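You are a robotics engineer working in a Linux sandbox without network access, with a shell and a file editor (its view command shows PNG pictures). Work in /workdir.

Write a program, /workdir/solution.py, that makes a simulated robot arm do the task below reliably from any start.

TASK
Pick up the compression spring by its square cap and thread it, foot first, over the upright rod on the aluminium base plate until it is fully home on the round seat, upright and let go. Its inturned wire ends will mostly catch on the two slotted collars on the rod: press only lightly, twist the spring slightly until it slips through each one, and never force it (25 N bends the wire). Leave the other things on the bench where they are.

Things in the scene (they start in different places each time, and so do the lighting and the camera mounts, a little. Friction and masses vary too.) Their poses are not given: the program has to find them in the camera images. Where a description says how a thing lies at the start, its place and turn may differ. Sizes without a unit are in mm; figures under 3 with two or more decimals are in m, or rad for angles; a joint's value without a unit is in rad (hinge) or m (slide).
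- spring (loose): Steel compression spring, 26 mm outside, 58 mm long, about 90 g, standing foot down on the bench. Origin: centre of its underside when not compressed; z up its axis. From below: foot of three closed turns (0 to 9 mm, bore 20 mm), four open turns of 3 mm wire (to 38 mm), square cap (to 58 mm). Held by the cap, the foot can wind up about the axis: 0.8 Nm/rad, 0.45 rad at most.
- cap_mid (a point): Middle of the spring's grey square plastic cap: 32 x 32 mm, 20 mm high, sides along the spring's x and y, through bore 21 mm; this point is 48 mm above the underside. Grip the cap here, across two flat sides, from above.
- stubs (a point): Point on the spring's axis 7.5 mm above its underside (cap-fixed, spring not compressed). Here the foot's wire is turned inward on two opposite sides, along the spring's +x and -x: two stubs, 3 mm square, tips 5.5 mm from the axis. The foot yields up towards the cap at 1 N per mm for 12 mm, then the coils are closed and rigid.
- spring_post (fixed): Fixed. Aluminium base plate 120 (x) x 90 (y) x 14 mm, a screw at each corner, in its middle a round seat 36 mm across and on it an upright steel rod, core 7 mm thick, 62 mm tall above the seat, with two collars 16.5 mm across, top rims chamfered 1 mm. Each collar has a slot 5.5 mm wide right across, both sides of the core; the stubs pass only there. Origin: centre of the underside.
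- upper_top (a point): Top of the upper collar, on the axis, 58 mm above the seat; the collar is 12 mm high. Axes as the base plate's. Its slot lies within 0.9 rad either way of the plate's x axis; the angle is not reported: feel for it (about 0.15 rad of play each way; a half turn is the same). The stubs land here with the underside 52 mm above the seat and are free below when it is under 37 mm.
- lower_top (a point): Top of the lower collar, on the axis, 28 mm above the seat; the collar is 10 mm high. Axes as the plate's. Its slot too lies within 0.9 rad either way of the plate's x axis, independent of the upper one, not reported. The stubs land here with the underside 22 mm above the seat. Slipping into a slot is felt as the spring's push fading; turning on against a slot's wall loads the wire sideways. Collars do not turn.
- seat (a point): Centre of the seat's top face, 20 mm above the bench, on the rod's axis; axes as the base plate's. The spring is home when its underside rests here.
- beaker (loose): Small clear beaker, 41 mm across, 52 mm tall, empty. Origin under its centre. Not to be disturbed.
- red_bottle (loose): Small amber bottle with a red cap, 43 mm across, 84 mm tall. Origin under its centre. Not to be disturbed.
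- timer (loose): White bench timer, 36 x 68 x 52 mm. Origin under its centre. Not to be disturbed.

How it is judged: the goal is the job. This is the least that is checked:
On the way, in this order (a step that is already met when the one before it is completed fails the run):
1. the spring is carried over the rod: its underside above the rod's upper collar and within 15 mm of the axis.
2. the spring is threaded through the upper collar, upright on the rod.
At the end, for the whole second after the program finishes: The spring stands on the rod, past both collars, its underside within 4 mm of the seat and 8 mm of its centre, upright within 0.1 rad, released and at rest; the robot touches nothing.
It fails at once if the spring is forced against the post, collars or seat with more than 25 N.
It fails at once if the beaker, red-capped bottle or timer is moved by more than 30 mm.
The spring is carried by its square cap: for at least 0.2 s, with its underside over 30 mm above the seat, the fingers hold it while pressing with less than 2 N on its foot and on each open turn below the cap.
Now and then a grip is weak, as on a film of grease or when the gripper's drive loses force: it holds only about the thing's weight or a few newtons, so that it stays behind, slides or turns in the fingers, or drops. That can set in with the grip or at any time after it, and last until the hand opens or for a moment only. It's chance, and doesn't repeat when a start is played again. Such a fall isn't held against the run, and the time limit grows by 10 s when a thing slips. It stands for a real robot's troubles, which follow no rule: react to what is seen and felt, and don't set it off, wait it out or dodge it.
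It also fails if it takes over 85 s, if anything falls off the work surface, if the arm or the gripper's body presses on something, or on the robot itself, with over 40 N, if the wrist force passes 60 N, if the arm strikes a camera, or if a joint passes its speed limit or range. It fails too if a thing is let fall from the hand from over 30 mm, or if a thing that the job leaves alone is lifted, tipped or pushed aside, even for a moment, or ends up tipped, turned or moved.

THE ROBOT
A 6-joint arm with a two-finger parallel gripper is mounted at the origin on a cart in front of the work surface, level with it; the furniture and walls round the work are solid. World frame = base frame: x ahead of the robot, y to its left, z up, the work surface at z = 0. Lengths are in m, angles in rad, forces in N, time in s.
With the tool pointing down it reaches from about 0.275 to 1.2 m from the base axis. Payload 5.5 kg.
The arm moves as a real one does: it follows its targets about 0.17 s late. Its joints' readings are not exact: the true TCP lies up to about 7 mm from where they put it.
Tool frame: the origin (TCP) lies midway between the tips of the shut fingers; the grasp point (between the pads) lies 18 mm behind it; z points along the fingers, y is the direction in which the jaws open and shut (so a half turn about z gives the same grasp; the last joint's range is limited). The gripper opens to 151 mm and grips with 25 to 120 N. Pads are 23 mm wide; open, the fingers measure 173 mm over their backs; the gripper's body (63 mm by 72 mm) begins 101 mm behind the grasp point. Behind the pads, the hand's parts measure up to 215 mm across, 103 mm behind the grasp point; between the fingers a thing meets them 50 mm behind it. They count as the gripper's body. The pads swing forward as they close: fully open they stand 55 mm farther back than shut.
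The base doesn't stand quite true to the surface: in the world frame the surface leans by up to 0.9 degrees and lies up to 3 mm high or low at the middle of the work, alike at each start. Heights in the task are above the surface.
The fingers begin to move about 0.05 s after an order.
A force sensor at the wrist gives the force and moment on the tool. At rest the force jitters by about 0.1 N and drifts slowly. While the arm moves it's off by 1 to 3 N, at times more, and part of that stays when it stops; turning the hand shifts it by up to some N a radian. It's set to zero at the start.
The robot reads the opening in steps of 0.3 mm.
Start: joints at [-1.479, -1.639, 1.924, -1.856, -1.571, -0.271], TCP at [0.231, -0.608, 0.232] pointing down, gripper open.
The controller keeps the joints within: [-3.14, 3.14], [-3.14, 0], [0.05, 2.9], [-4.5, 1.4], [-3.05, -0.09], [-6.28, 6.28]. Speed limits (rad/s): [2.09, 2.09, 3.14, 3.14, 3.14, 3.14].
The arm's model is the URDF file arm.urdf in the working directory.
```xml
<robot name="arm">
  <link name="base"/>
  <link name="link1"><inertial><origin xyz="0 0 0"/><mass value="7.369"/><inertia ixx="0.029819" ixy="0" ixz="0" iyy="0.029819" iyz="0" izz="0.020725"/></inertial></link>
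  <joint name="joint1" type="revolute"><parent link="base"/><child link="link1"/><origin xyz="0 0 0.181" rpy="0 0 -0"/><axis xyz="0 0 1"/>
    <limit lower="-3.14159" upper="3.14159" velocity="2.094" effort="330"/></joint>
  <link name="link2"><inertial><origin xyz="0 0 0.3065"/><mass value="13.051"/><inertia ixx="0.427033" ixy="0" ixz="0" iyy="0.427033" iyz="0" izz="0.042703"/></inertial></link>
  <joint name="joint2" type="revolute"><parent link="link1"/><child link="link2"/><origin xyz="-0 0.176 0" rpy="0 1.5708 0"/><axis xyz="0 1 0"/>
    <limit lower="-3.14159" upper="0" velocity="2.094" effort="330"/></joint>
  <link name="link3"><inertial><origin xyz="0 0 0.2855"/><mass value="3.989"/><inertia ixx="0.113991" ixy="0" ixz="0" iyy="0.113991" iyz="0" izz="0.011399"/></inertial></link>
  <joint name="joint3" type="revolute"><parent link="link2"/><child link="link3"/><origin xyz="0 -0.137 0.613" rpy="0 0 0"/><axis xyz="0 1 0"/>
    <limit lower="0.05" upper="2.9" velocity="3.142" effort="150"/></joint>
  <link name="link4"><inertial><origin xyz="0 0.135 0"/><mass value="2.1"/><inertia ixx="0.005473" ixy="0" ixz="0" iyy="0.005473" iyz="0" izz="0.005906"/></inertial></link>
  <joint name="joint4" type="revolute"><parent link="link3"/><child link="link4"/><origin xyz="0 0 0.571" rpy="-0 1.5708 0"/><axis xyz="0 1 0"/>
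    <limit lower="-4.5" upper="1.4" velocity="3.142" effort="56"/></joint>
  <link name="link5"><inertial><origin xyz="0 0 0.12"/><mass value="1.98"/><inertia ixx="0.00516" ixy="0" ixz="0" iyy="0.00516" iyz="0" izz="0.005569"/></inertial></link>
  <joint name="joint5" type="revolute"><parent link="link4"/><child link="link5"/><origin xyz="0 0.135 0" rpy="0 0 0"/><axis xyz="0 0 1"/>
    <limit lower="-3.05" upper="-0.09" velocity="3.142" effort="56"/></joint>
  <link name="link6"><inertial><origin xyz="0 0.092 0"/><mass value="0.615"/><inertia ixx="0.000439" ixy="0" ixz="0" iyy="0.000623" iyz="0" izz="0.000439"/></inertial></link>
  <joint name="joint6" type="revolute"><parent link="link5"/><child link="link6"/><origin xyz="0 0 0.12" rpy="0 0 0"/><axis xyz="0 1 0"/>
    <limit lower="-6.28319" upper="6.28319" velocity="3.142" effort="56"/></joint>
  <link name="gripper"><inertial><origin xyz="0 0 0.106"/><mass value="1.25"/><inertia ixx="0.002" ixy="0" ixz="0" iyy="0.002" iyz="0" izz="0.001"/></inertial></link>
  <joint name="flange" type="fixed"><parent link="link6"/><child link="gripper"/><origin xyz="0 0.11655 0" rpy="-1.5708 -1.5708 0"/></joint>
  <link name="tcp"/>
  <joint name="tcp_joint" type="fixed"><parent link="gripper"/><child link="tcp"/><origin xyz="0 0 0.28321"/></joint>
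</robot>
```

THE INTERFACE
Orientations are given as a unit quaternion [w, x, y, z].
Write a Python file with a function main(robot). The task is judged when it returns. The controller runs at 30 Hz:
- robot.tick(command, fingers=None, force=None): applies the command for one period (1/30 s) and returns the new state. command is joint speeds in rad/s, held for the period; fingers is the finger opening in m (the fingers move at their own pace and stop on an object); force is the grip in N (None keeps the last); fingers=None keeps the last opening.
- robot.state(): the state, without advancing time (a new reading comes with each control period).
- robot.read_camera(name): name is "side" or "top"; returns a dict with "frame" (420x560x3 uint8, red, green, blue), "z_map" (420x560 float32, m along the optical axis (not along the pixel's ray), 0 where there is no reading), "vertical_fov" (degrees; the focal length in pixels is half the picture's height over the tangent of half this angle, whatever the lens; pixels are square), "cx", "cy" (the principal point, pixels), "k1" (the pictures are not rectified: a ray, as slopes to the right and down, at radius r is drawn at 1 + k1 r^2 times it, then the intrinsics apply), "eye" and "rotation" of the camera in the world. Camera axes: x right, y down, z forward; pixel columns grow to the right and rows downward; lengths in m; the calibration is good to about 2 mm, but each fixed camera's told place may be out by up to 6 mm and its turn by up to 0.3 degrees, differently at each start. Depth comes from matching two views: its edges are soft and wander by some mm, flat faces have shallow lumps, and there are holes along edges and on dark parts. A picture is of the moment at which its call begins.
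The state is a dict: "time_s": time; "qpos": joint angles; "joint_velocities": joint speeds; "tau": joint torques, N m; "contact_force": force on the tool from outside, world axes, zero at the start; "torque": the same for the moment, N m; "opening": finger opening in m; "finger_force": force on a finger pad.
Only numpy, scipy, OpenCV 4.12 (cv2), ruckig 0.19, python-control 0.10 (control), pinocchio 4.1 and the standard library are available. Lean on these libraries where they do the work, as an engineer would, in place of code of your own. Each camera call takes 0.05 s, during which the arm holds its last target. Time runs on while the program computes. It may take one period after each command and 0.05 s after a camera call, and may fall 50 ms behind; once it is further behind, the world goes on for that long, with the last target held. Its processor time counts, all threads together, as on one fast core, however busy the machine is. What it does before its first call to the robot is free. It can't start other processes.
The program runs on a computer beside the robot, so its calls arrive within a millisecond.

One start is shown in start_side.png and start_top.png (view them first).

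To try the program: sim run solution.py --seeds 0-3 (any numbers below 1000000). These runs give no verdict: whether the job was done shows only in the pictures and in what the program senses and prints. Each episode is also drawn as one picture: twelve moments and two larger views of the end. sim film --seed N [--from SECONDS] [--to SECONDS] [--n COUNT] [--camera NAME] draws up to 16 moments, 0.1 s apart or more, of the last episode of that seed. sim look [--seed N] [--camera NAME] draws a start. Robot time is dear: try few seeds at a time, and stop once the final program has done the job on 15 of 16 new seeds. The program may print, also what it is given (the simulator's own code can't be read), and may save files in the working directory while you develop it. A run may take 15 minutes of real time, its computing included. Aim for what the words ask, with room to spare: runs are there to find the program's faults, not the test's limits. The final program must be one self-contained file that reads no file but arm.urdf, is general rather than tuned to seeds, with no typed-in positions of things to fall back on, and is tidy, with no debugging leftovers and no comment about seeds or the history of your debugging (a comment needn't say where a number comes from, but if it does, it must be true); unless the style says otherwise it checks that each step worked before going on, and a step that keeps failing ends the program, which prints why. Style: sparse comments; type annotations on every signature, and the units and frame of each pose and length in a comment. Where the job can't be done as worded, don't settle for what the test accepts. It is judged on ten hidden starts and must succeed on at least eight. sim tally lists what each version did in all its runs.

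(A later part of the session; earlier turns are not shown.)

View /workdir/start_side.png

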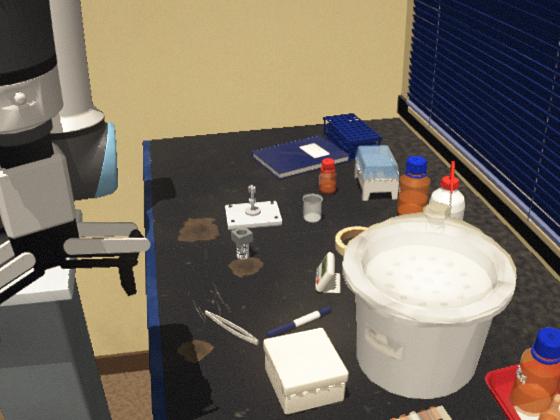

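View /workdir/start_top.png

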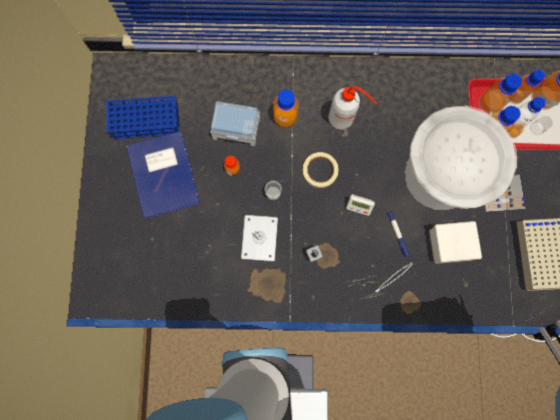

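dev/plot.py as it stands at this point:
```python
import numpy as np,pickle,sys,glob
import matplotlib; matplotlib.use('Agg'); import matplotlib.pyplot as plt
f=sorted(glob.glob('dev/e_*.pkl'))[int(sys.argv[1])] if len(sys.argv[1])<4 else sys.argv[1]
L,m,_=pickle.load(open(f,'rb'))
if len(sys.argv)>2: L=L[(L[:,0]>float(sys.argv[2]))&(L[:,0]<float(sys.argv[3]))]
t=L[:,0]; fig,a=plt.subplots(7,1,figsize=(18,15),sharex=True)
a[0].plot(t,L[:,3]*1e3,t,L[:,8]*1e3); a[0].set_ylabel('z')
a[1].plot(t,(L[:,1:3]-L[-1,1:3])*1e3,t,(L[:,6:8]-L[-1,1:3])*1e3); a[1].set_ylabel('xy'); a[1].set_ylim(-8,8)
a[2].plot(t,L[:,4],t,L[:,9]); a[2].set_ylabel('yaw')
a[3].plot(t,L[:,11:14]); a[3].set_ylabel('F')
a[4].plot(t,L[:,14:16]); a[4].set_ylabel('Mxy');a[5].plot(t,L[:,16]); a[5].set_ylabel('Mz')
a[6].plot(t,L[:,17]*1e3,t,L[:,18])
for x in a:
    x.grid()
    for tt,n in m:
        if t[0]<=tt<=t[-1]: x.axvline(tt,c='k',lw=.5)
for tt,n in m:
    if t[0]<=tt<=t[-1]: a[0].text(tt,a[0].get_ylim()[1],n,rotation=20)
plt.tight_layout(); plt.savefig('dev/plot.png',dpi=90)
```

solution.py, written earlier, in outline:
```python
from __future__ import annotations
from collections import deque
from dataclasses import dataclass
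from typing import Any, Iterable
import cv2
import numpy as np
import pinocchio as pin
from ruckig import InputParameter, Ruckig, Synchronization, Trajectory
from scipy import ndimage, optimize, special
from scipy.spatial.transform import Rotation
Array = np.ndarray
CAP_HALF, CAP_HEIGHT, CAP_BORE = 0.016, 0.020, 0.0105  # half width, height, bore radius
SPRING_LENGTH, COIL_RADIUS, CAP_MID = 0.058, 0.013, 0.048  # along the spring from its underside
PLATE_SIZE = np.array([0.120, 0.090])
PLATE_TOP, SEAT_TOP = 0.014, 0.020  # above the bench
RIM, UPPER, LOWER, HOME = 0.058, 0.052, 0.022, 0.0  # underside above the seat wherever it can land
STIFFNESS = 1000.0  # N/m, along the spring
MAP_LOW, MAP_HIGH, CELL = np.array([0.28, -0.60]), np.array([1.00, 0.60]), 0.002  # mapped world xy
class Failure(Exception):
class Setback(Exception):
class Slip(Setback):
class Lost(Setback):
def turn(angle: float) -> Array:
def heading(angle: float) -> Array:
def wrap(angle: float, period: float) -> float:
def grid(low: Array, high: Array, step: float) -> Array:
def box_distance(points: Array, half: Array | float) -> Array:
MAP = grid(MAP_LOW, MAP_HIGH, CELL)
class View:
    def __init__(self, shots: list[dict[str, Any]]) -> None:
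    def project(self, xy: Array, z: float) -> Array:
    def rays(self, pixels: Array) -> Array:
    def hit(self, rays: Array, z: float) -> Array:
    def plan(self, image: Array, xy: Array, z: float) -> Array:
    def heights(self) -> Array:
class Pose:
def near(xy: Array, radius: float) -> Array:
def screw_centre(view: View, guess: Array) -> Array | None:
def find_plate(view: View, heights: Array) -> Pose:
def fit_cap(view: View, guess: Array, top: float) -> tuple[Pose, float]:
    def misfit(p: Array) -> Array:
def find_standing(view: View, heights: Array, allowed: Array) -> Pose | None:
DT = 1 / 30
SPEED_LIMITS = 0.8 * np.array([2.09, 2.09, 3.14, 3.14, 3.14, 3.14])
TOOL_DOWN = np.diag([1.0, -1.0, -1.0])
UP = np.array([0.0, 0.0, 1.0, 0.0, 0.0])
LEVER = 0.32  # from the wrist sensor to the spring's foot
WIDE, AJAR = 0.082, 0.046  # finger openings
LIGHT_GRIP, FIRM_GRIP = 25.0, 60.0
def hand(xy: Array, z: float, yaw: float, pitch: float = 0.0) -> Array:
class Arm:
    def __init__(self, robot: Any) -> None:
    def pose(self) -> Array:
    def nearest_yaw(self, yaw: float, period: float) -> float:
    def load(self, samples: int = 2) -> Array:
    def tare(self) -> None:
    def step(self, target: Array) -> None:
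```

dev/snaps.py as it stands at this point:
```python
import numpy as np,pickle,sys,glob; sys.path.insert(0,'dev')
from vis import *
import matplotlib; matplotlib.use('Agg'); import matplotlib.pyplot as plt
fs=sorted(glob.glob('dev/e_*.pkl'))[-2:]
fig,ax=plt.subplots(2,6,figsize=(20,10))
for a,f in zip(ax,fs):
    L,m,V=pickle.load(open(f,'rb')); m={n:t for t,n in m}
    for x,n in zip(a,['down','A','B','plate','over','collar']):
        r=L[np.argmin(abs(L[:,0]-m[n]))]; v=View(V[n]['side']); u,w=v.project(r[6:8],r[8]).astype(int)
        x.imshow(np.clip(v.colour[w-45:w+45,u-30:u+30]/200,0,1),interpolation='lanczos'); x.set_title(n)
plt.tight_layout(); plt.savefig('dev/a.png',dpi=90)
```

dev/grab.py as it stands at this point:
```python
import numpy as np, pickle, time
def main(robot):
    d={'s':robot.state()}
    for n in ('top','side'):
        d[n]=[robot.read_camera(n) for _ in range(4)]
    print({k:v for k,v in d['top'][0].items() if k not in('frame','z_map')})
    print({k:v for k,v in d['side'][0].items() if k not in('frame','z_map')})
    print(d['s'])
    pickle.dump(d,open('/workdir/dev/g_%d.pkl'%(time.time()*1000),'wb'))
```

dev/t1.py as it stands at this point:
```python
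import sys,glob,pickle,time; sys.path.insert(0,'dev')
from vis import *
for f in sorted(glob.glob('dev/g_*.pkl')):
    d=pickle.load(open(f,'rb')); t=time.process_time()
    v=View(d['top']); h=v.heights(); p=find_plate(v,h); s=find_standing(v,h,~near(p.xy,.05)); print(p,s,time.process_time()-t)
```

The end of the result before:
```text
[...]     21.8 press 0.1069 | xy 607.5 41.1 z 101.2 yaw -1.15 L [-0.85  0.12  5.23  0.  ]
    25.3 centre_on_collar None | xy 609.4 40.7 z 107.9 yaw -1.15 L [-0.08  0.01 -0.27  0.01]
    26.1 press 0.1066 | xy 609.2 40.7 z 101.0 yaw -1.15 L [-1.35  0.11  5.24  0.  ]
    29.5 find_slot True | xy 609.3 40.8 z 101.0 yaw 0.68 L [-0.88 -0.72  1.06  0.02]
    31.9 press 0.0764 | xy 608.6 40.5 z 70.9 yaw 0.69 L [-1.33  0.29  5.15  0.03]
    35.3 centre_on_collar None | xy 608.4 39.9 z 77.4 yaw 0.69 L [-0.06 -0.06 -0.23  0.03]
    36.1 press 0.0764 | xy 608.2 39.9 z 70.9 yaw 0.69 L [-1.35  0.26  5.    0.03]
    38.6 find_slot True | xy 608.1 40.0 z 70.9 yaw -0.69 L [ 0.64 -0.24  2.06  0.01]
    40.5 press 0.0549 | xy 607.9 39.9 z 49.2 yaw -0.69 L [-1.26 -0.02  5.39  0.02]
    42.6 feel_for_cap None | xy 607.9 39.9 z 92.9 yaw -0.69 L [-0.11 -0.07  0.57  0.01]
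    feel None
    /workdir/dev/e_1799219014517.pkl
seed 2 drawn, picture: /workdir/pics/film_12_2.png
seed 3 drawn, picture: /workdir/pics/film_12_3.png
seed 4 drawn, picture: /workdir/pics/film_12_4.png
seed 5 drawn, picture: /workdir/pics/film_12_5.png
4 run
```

```bash
cd /workdir; python3 dev/plot.py -1 15 46
```

View /workdir/dev/plot.png

View /workdir/pics/film_12_5.png

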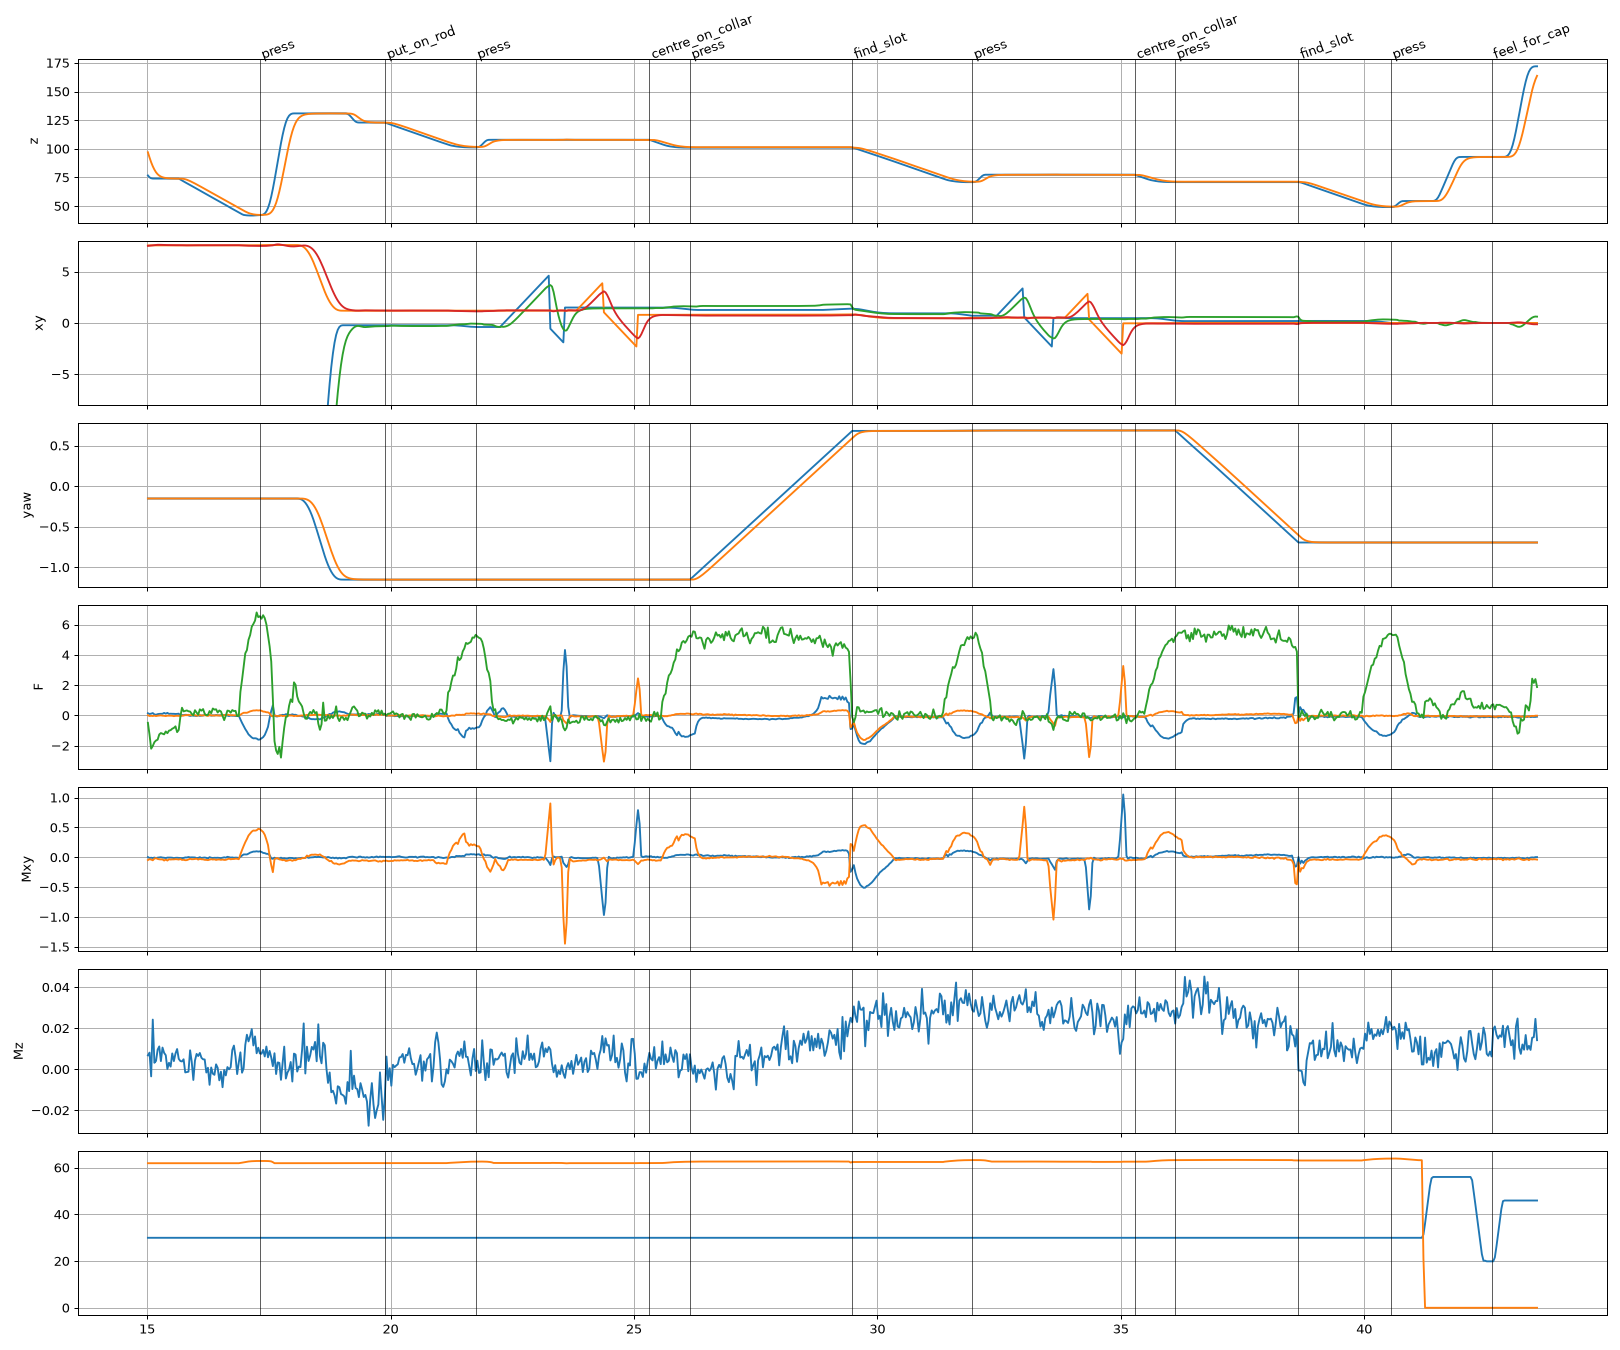

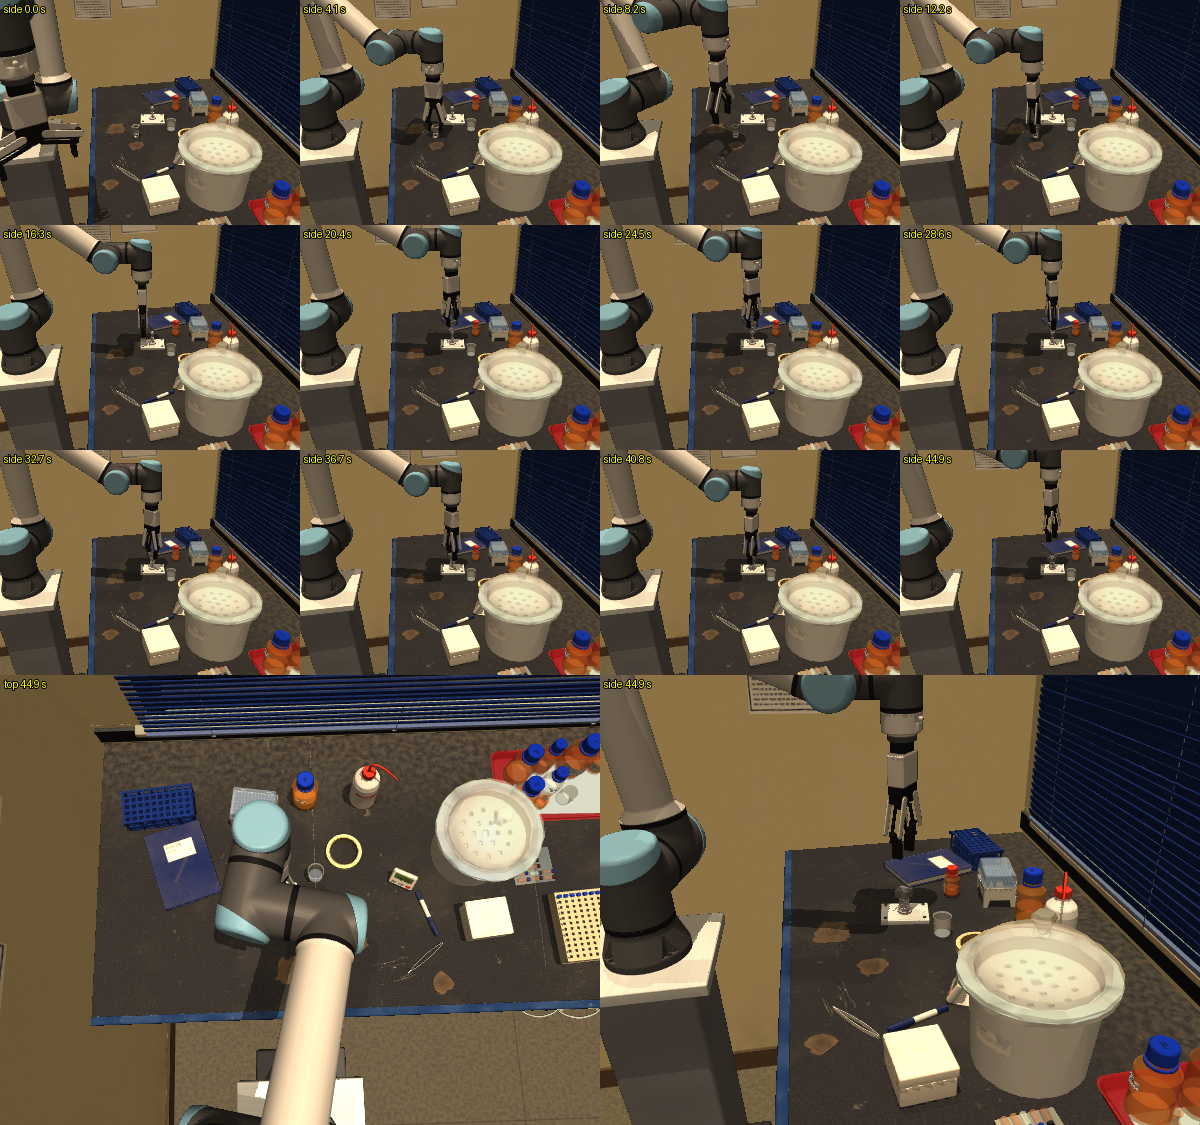

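```bash
cd /workdir; cat > dev/drop.py <<'E'

def _run(self):
    arm=self.arm
    spring = find_standing(self.first_view, self.first_heights, ~near(self.plate.xy, 0.05))
    self.reach(spring.xy,GRIP_Z,spring.yaw); arm.hold(); arm.holding=False
    k=int(spring.xy[0]*1e3)%3
    t0=arm.state['time_s']; st=arm.step
    def step(t):
        if arm.state['time_s']-t0>[.35,1.2,1.7][k]: arm.fingers=.034
        st(t)
    arm.step=step
    rise_to(arm,CARRY_Z); arm.move(hand(self.plate.xy-.042*heading(self.plate.yaw),CARRY_Z,self.plate.yaw),.4); arm.wait(.5)
    arm.move(self.parking); arm.look('top'); arm.look('side'); print(k)
Job.run=_run
E
cat solution.py dev/drop.py dev/hook.py > dev/run.py; sim run dev/run.py --seeds 0-5 | grep -v find_st
cat > dev/showv.py <<'E'
import numpy as np,pickle,sys,glob
import matplotlib; matplotlib.use('Agg'); import matplotlib.pyplot as plt
fs=sorted(glob.glob('dev/e_*.pkl'))[-6:]
fig,ax=plt.subplots(3,4,figsize=(20,13)); ax=ax.ravel()
for i,f in enumerate(fs):
    L,m,V=pickle.load(open(f,'rb'))
    ax[2*i].imshow(V[1]['colour'][170:330,150:380]/255); ax[2*i+1].imshow(V[2]['colour'][140:300,160:370]/255)
plt.tight_layout(); plt.savefig('dev/a.png',dpi=90)
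E
python3 dev/showv.py; mkdir -p dev/drops; cp $(ls dev/e_*.pkl | tail -6) dev/drops
```

View /workdir/dev/a.png

```text
seed 0: ran (9.52 s, 0.11 s of it while the program computed)
  peaks (forces smoothed over 0.04 s; joint_speed as a share of its limit): {'wrist_N': 2.79, 'joint_speed': 0.67}
  printed:
    0
    /workdir/dev/e_1799219084692.pkl
seed 1: stopped at 7.37 s: the arm or the gripper's body pressed on something with over 40 N (arm upper on wall_shelf_c0) (7.37 s, 0.09 s of it while the program computed)
  peaks (forces smoothed over 0.04 s; joint_speed as a share of its limit): {'wrist_N': 5.82, 'joint_speed': 0.75}
  printed:
    /workdir/dev/e_1799219077659.pkl
seed 2: stopped at 7.09 s: the arm or the gripper's body pressed on something with over 40 N (arm upper on wall_shelf_c0) (7.09 s, 0.09 s of it while the program computed)
  peaks (forces smoothed over 0.04 s; joint_speed as a share of its limit): {'wrist_N': 4.07, 'joint_speed': 0.72}
  printed:
    /workdir/dev/e_1799219078502.pkl
seed 3: ran (9.57 s, 0.08 s of it while the program computed)
  peaks (forces smoothed over 0.04 s; joint_speed as a share of its limit): {'wrist_N': 2.71, 'joint_speed': 0.69}
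  printed:
    1
    /workdir/dev/e_1799219085418.pkl
seed 4: ran (9.82 s, 0.1 s of it while the program computed)
  peaks (forces smoothed over 0.04 s; joint_speed as a share of its limit): {'wrist_N': 2.78, 'joint_speed': 0.75}
  printed:
    0
    /workdir/dev/e_1799219093976.pkl
seed 5: ran (9.38 s, 0.1 s of it while the program computed)
  peaks (forces smoothed over 0.04 s; joint_speed as a share of its limit): {'wrist_N': 2.67, 'joint_speed': 0.66}
  printed:
    1
    /workdir/dev/e_1799219096127.pkl
seed 0 drawn, picture: /workdir/pics/film_18_0.png
seed 1 drawn, picture: /workdir/pics/film_18_1.png
seed 2 drawn, picture: /workdir/pics/film_18_2.png
seed 3 drawn, picture: /workdir/pics/film_18_3.png
seed 4 drawn, picture: /workdir/pics/film_18_4.png
seed 5 drawn, picture: /workdir/pics/film_18_5.png
6 run
Traceback (most recent call last):
  File "/workdir/dev/showv.py", line 7, in <module>
    ax[2*i].imshow(V[1]['colour'][170:330,150:380]/255); ax[2*i+1].imshow(V[2]['colour'][140:300,160:370]/255)
                   ~^^^
KeyError: 1
```

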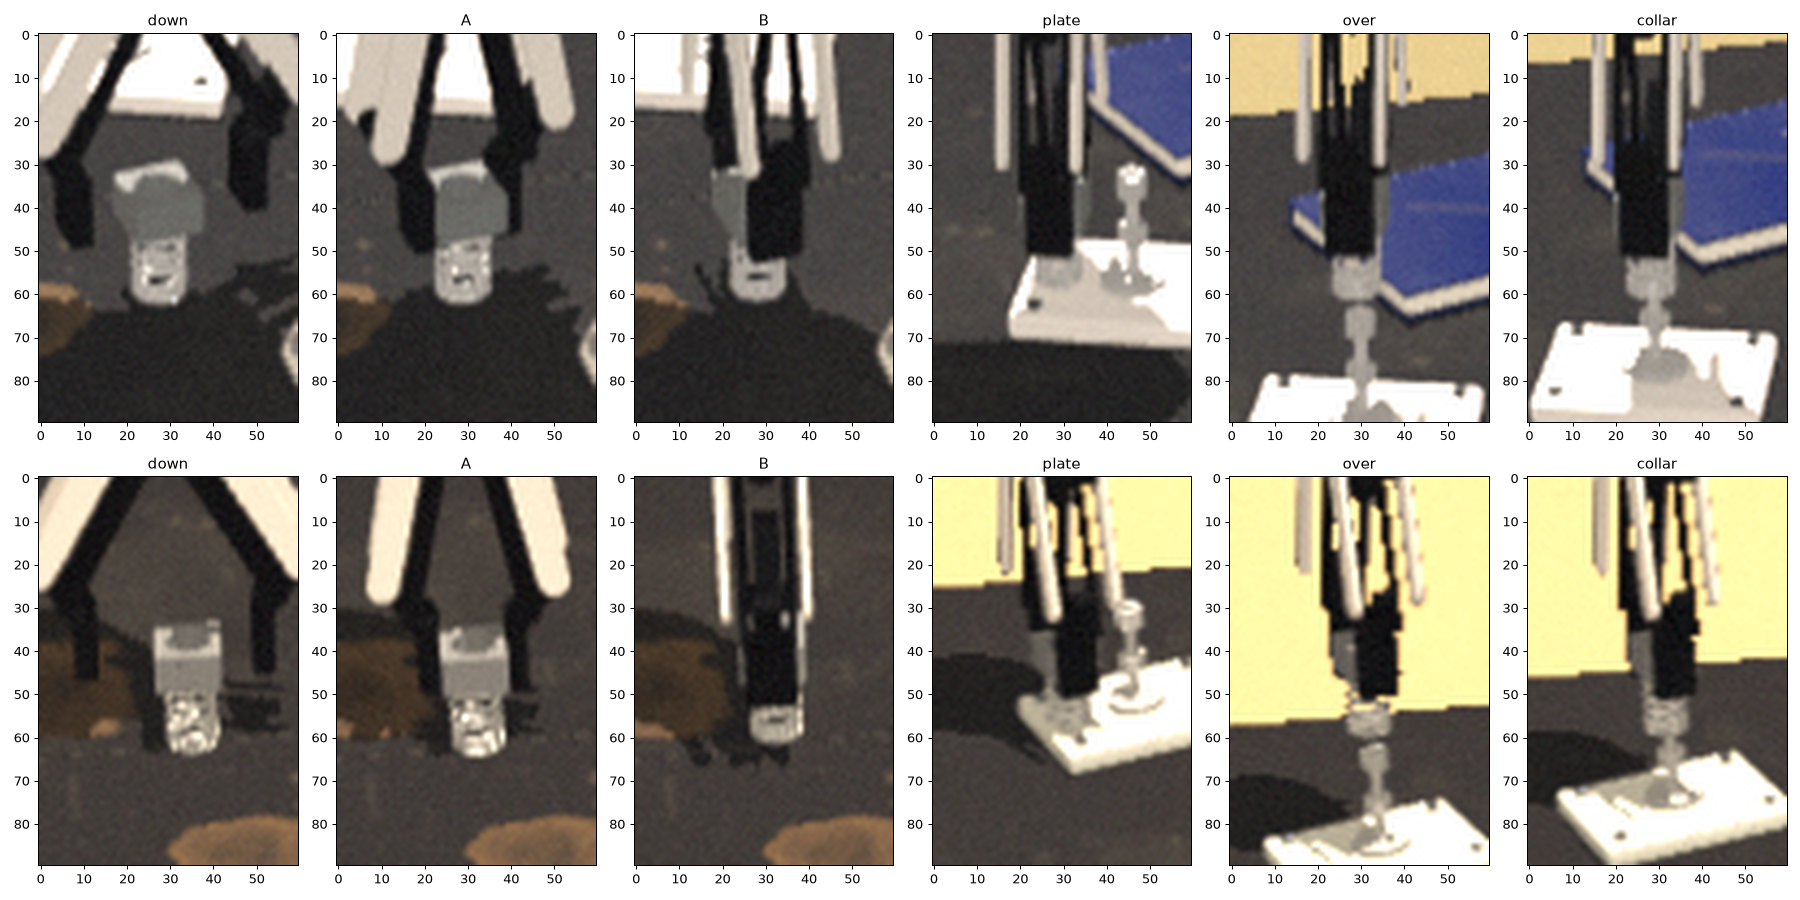

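```bash
cd /workdir; python3 - <<'E'
import pickle,glob,numpy as np
np.set_printoptions(precision=3,suppress=True,linewidth=200)
for f in sorted(glob.glob('dev/e_*.pkl'))[2:]:
    L,m,V=pickle.load(open(f,'rb')); i=L[:,20].argmin()
    print(f,len(V),'last',L[-1,6:9],L[-1,19:25],'| min q2',L[i,6:9],L[i,19:22],np.hypot(*L[i,6:8]).round(3))
E
sed -i 's/    ax\[2\*i\]/    if len(V)>2: ax[2*i]/' dev/showv.py; python3 dev/showv.py
```

View /workdir/dev/a.png

View /workdir/pics/film_18_2.png

```text
dev/e_1799219006891.pkl 2 last [0.53  0.073 0.165] [-0.194 -1.81   2.19  -1.952 -1.571 -0.994] | min q2 [ 0.449 -0.105  0.142] [-0.617 -1.945  2.321] 0.461
dev/e_1799219007171.pkl 2 last [0.503 0.124 0.164] [-0.101 -1.842  2.215 -1.945 -1.571 -0.011] | min q2 [ 0.443 -0.046  0.142] [-0.504 -1.98   2.341] 0.445
dev/e_1799219012796.pkl 2 last [0.478 0.191 0.164] [ 0.036 -1.847  2.219 -1.943 -1.571  1.467] | min q2 [ 0.429 -0.243  0.187] [-0.875 -1.908  2.216] 0.493
dev/e_1799219014517.pkl 2 last [0.609 0.04  0.164] [-0.224 -1.668  2.078 -1.982 -1.571  0.471] | min q2 [ 0.43  -0.245  0.183] [-0.877 -1.902  2.219] 0.495
dev/e_1799219077659.pkl 1 last [0.38  0.119 0.16 ] [-0.148 -2.107  2.369 -1.833 -1.571 -0.175] | min q2 [0.38  0.119 0.16 ] [-0.148 -2.107  2.369] 0.399
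dev/e_1799219078502.pkl 1 last [0.404 0.054 0.16 ] [-0.309 -2.083  2.36  -1.848 -1.571  0.147] | min q2 [0.404 0.054 0.16 ] [-0.309 -2.083  2.36 ] 0.408
dev/e_1799219084692.pkl 3 last [ 0.236 -0.598  0.231] [-1.469 -1.651  1.938 -1.858 -1.571 -0.274] | min q2 [ 0.423 -0.215  0.18 ] [-0.846 -1.945  2.25 ] 0.474
dev/e_1799219085418.pkl 3 last [ 0.234 -0.599  0.231] [-1.472 -1.651  1.937 -1.857 -1.571 -0.281] | min q2 [ 0.404 -0.161  0.173] [-0.791 -2.028  2.31 ] 0.434
dev/e_1799219093976.pkl 3 last [ 0.234 -0.596  0.231] [-1.471 -1.654  1.94  -1.857 -1.571 -0.277] | min q2 [ 0.379 -0.128  0.174] [-0.776 -2.11   2.345] 0.4
dev/e_1799219096127.pkl 3 last [ 0.236 -0.599  0.231] [-1.469 -1.65   1.937 -1.858 -1.571 -0.277] | min q2 [ 0.422 -0.24   0.182] [-0.884 -1.92   2.233] 0.486
```

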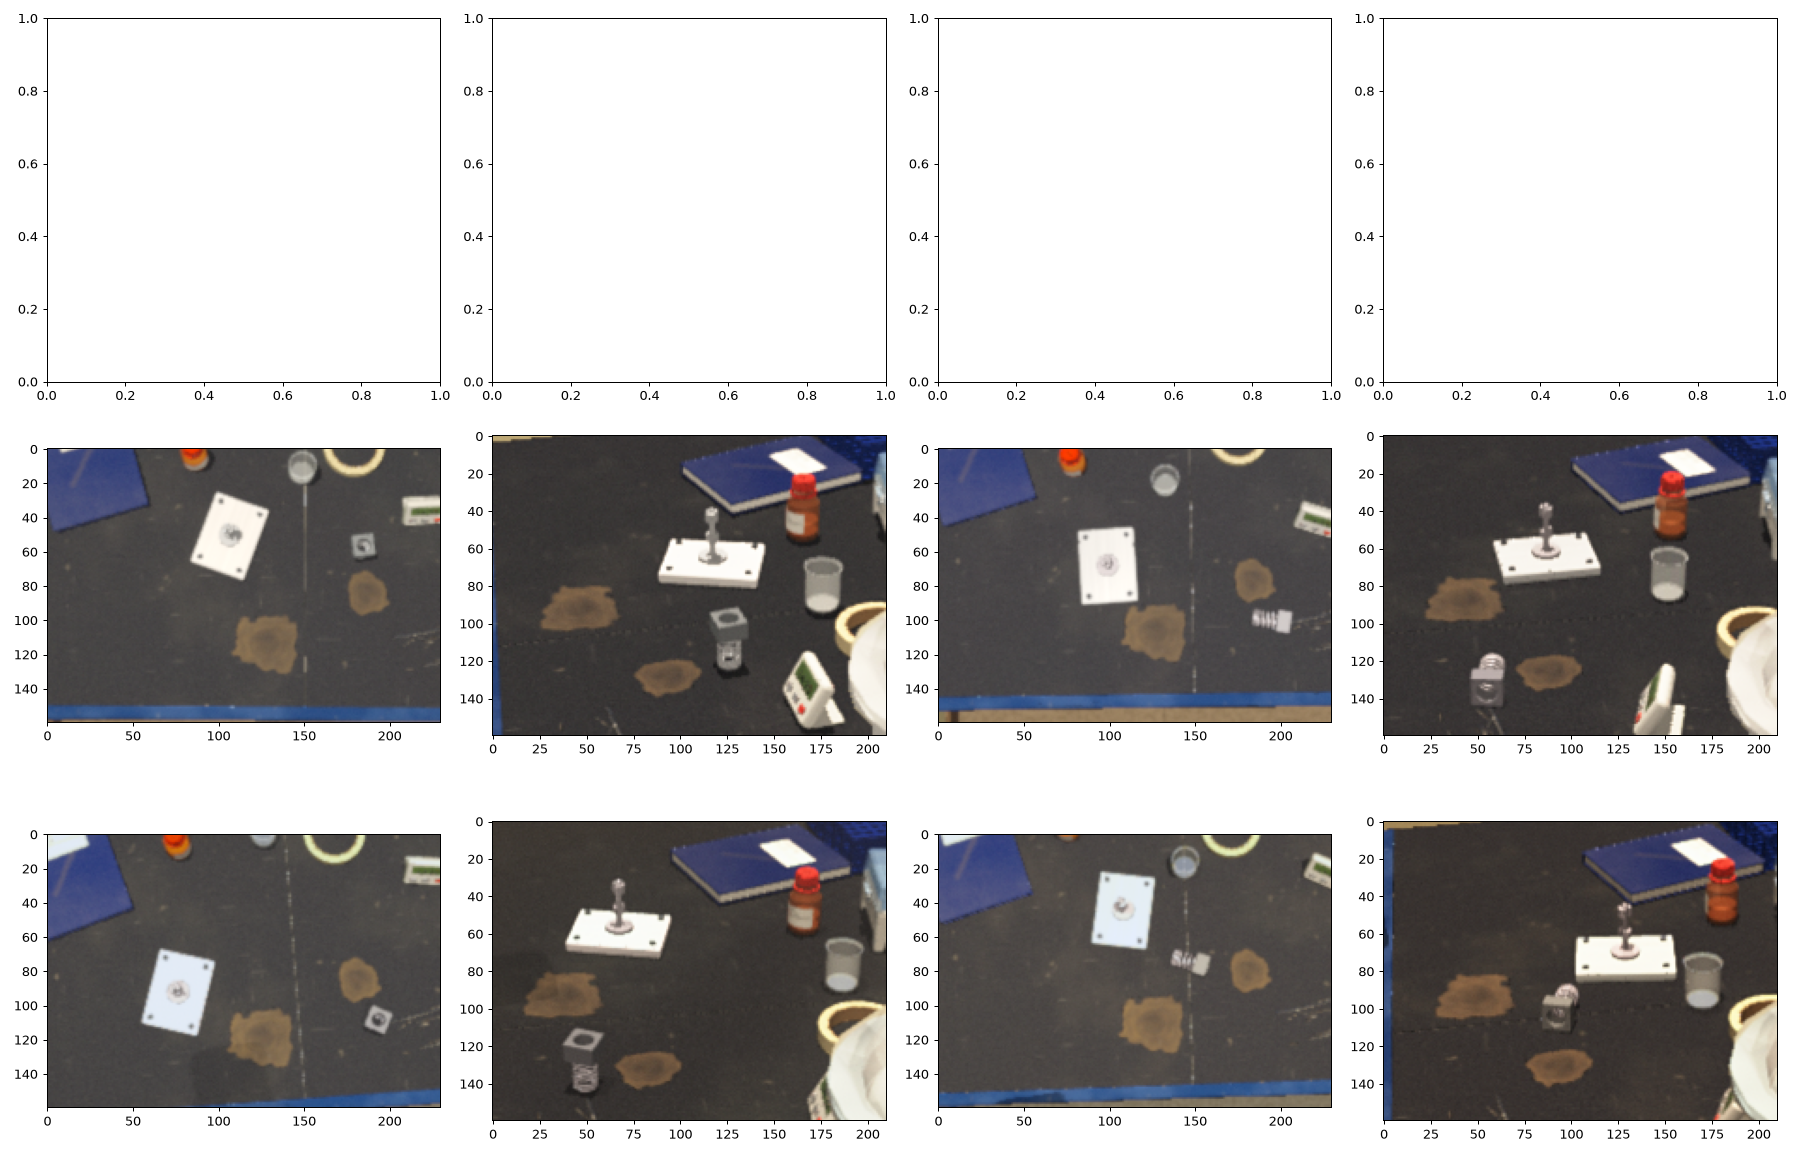

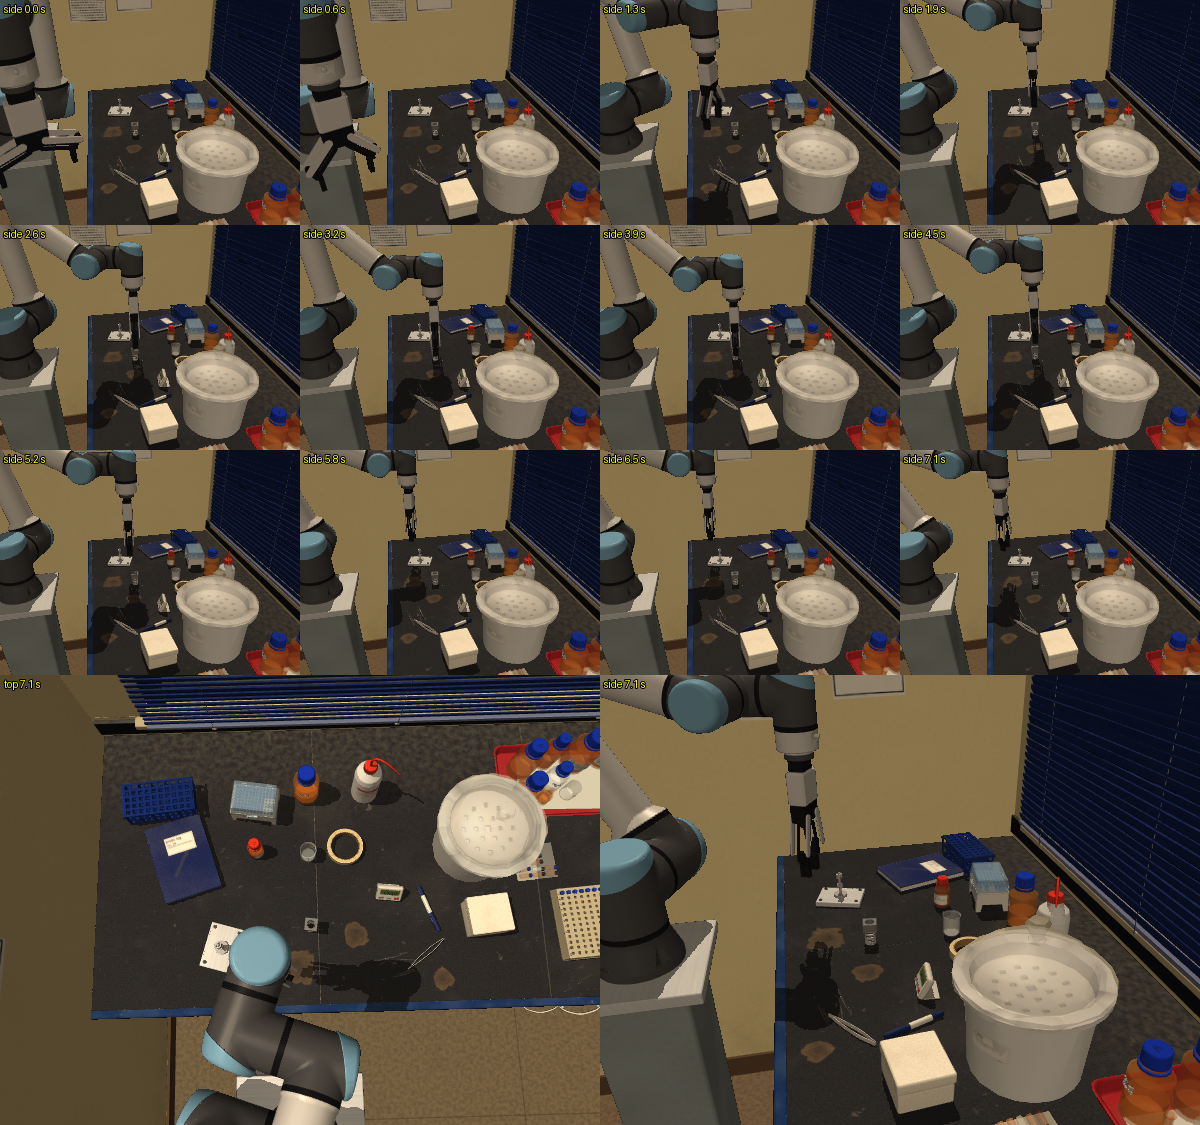

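```bash
cd /workdir; cat > dev/grab.py <<'E'
import pickle, time
def main(robot):
    pickle.dump({'top':[robot.read_camera('top') for _ in range(3)]},open('/workdir/dev/g_%d.pkl'%(time.time()*1e6),'wb'))
E
sim run dev/grab.py --seeds 10-39 | tail -1
cat > dev/t2.py <<'E'
import sys,glob,pickle,time; sys.path.insert(0,'.')
from solution import *
import solution
import matplotlib; matplotlib.use('Agg'); import matplotlib.pyplot as plt
fig,ax=plt.subplots(1,2,figsize=(18,9))
fc=solution.fit_cap; got=[]
def f2(*a): r=fc(*a); got.append(round(r[1],2)); return r
solution.fit_cap=f2
for f in sorted(glob.glob('dev/g_*.pkl')):
    d=pickle.load(open(f,'rb')); got.clear()
    v=View(d['top'][:3]); h=v.heights(); p=find_plate(v,h); s=find_standing(v,h,~near(p.xy,.05))
    r=np.hypot(*(MAP-s.xy).transpose(2,0,1)); gap=r[(h>.025)&(r>.035)].min()
    r=np.hypot(*(MAP-p.xy).transpose(2,0,1)); gap2=r[(h>.04)&(r>.035)].min()
    print(p.xy.round(3),round(p.yaw,2),s.xy.round(3),round(s.yaw,2),[float(g) for g in got],'h %.3f gap %.3f %.3f'%(h[near(s.xy,.016)].max(),gap,gap2))
    ax[0].plot(-p.xy[1],p.xy[0],'bs'); ax[0].plot(-s.xy[1],s.xy[0],'ro')
a=np.linspace(-1,1,50)
for r in(.4,.45,.5): ax[0].plot(r*np.sin(a),r*np.cos(a),'k:')
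for f in sorted(glob.glob('dev/e_*.pkl'))[2:]:
    L,m,V=pickle.load(open(f,'rb')); q1,q2=L[:,19],L[:,20]; r=.613*np.cos(q2)
    x=r*np.cos(q1)-.176*np.sin(q1); y=r*np.sin(q1)+.176*np.cos(q1); ax[1].plot(-y,x,'.-')
    if len(V)==1: ax[1].plot(-y[-1],x[-1],'r*',ms=20)
for a in ax: a.grid(); a.set_aspect(1)
plt.tight_layout(); plt.savefig('dev/a.png',dpi=80)
E
python3 dev/t2.py
```

View /workdir/dev/a.png

```text
30 run
[0.594 0.061] -0.34 [ 0.573 -0.148] 0.16 [0.86, 0.5] h 0.043 gap 0.090 0.122
[0.481 0.196] -0.29 [ 0.529 -0.045] -0.11 [0.88, 0.72] h 0.040 gap 0.173 0.256
[0.451 0.304] 0.31 [ 0.484 -0.051] -0.11 [0.91] h 0.046 gap 0.213 0.236
[0.527 0.072] 0.06 [ 0.422 -0.224] 0.44 [0.93] h 0.045 gap 0.162 0.156
[0.605 0.043] -0.15 [ 0.508 -0.09 ] -0.41 [0.91, 0.48] h 0.042 gap 0.155 0.147
[0.495 0.128] -0.3 [ 0.427 -0.178] -0.44 [0.93, 0.52] h 0.043 gap 0.233 0.219
[0.572 0.039] -0.25 [ 0.596 -0.25 ] 0.13 [0.92] h 0.043 gap 0.068 0.175
[0.415 0.293] -0.23 [ 0.603 -0.09 ] 0.63 [0.91] h 0.046 gap 0.095 0.246
[0.499 0.185] -0.17 [0.539 0.001] -0.03 [0.9, 0.54, 0.46] h 0.047 gap 0.159 0.180
[0.523 0.055] -0.33 [ 0.481 -0.124] 0.28 [0.76, 0.44, 0.44] h 0.045 gap 0.158 0.168
[ 0.597 -0.005] 0.26 [ 0.617 -0.142] -0.21 [0.79, 0.73, 0.45] h 0.047 gap 0.096 0.123
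[0.569 0.108] -0.31 [ 0.615 -0.209] -0.31 [0.91, 0.55] h 0.046 gap 0.089 0.141
[0.629 0.051] -0.09 [ 0.492 -0.187] -0.4 [0.88] h 0.041 gap 0.117 0.108
[0.45  0.078] -0.11 [ 0.472 -0.209] -0.22 [0.91, 0.42] h 0.045 gap 0.146 0.276
[0.631 0.067] -0.29 [ 0.589 -0.084] 0.26 [0.9, 0.77] h 0.043 gap 0.107 0.121
[0.544 0.094] -0.31 [ 0.562 -0.125] -0.13 [0.87] h 0.040 gap 0.148 0.173
[0.47 0.21] 0.02 [ 0.529 -0.208] -0.2 [0.81, 0.54, 0.49] h 0.044 gap 0.112 0.288
[0.503 0.135] -0.29 [ 0.566 -0.122] -0.38 [0.9, 0.53] h 0.047 gap 0.106 0.205
[0.434 0.215] -0.28 [ 0.537 -0.046] -0.52 [0.86, 0.62] h 0.041 gap 0.167 0.293
[0.597 0.091] 0.1 [ 0.485 -0.03 ] 0.64 [0.91, 0.48, 0.44] h 0.040 gap 0.155 0.123
[0.411 0.167] 0.0 [ 0.498 -0.098] 0.46 [0.87, 0.44] h 0.040 gap 0.215 0.243
[0.431 0.101] -0.09 [ 0.458 -0.17 ] -0.57 [0.79, 0.63] h 0.046 gap 0.232 0.258
[ 0.577 -0.001] -0.12 [ 0.445 -0.174] -0.3 [0.9, 0.51, 0.43] h 0.040 gap 0.203 0.176
[0.467 0.114] 0.15 [ 0.636 -0.101] -0.65 [0.87, 0.42] h 0.042 gap 0.077 0.236
[0.459 0.238] -0.32 [ 0.428 -0.245] -0.63 [0.9, 0.48] h 0.043 gap 0.196 0.243
[0.528 0.058] -0.16 [ 0.429 -0.218] -0.03 [0.91, 0.65] h 0.044 gap 0.182 0.167
[0.42  0.203] 0.06 [ 0.436 -0.017] -0.61 [0.83, 0.58] h 0.045 gap 0.208 0.212
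[0.69  0.081] -0.02 [ 0.568 -0.192] 0.73 [0.9, 0.4] h 0.044 gap 0.136 0.106
[0.509 0.061] -0.17 [ 0.625 -0.23 ] -0.37 [0.89, 0.47] h 0.046 gap 0.053 0.200
[0.48  0.164] -0.13 [ 0.627 -0.222] -0.22 [0.92] h 0.044 gap 0.050 0.267
[0.608 0.057] 0.31 [ 0.387 -0.243] -0.75 [0.88, 0.54, 0.62] h 0.045 gap 0.205 0.129
[0.55  0.048] 0.1 [ 0.547 -0.109] 0.71 [0.95, 0.56] h 0.045 gap 0.139 0.129
[0.454 0.079] -0.07 [ 0.41  -0.177] 0.66 [0.91, 0.49] h 0.040 gap 0.250 0.242
[0.637 0.051] 0.14 [ 0.379 -0.21 ] -0.5 [0.92] h 0.044 gap 0.262 0.097
[0.559 0.099] 0.09 [ 0.59  -0.285] 0.73 [0.81] h 0.049 gap 0.058 0.164
[0.459 0.095] -0.13 [ 0.461 -0.157] -0.17 [0.86, 0.65, 0.47] h 0.039 gap 0.182 0.224
```

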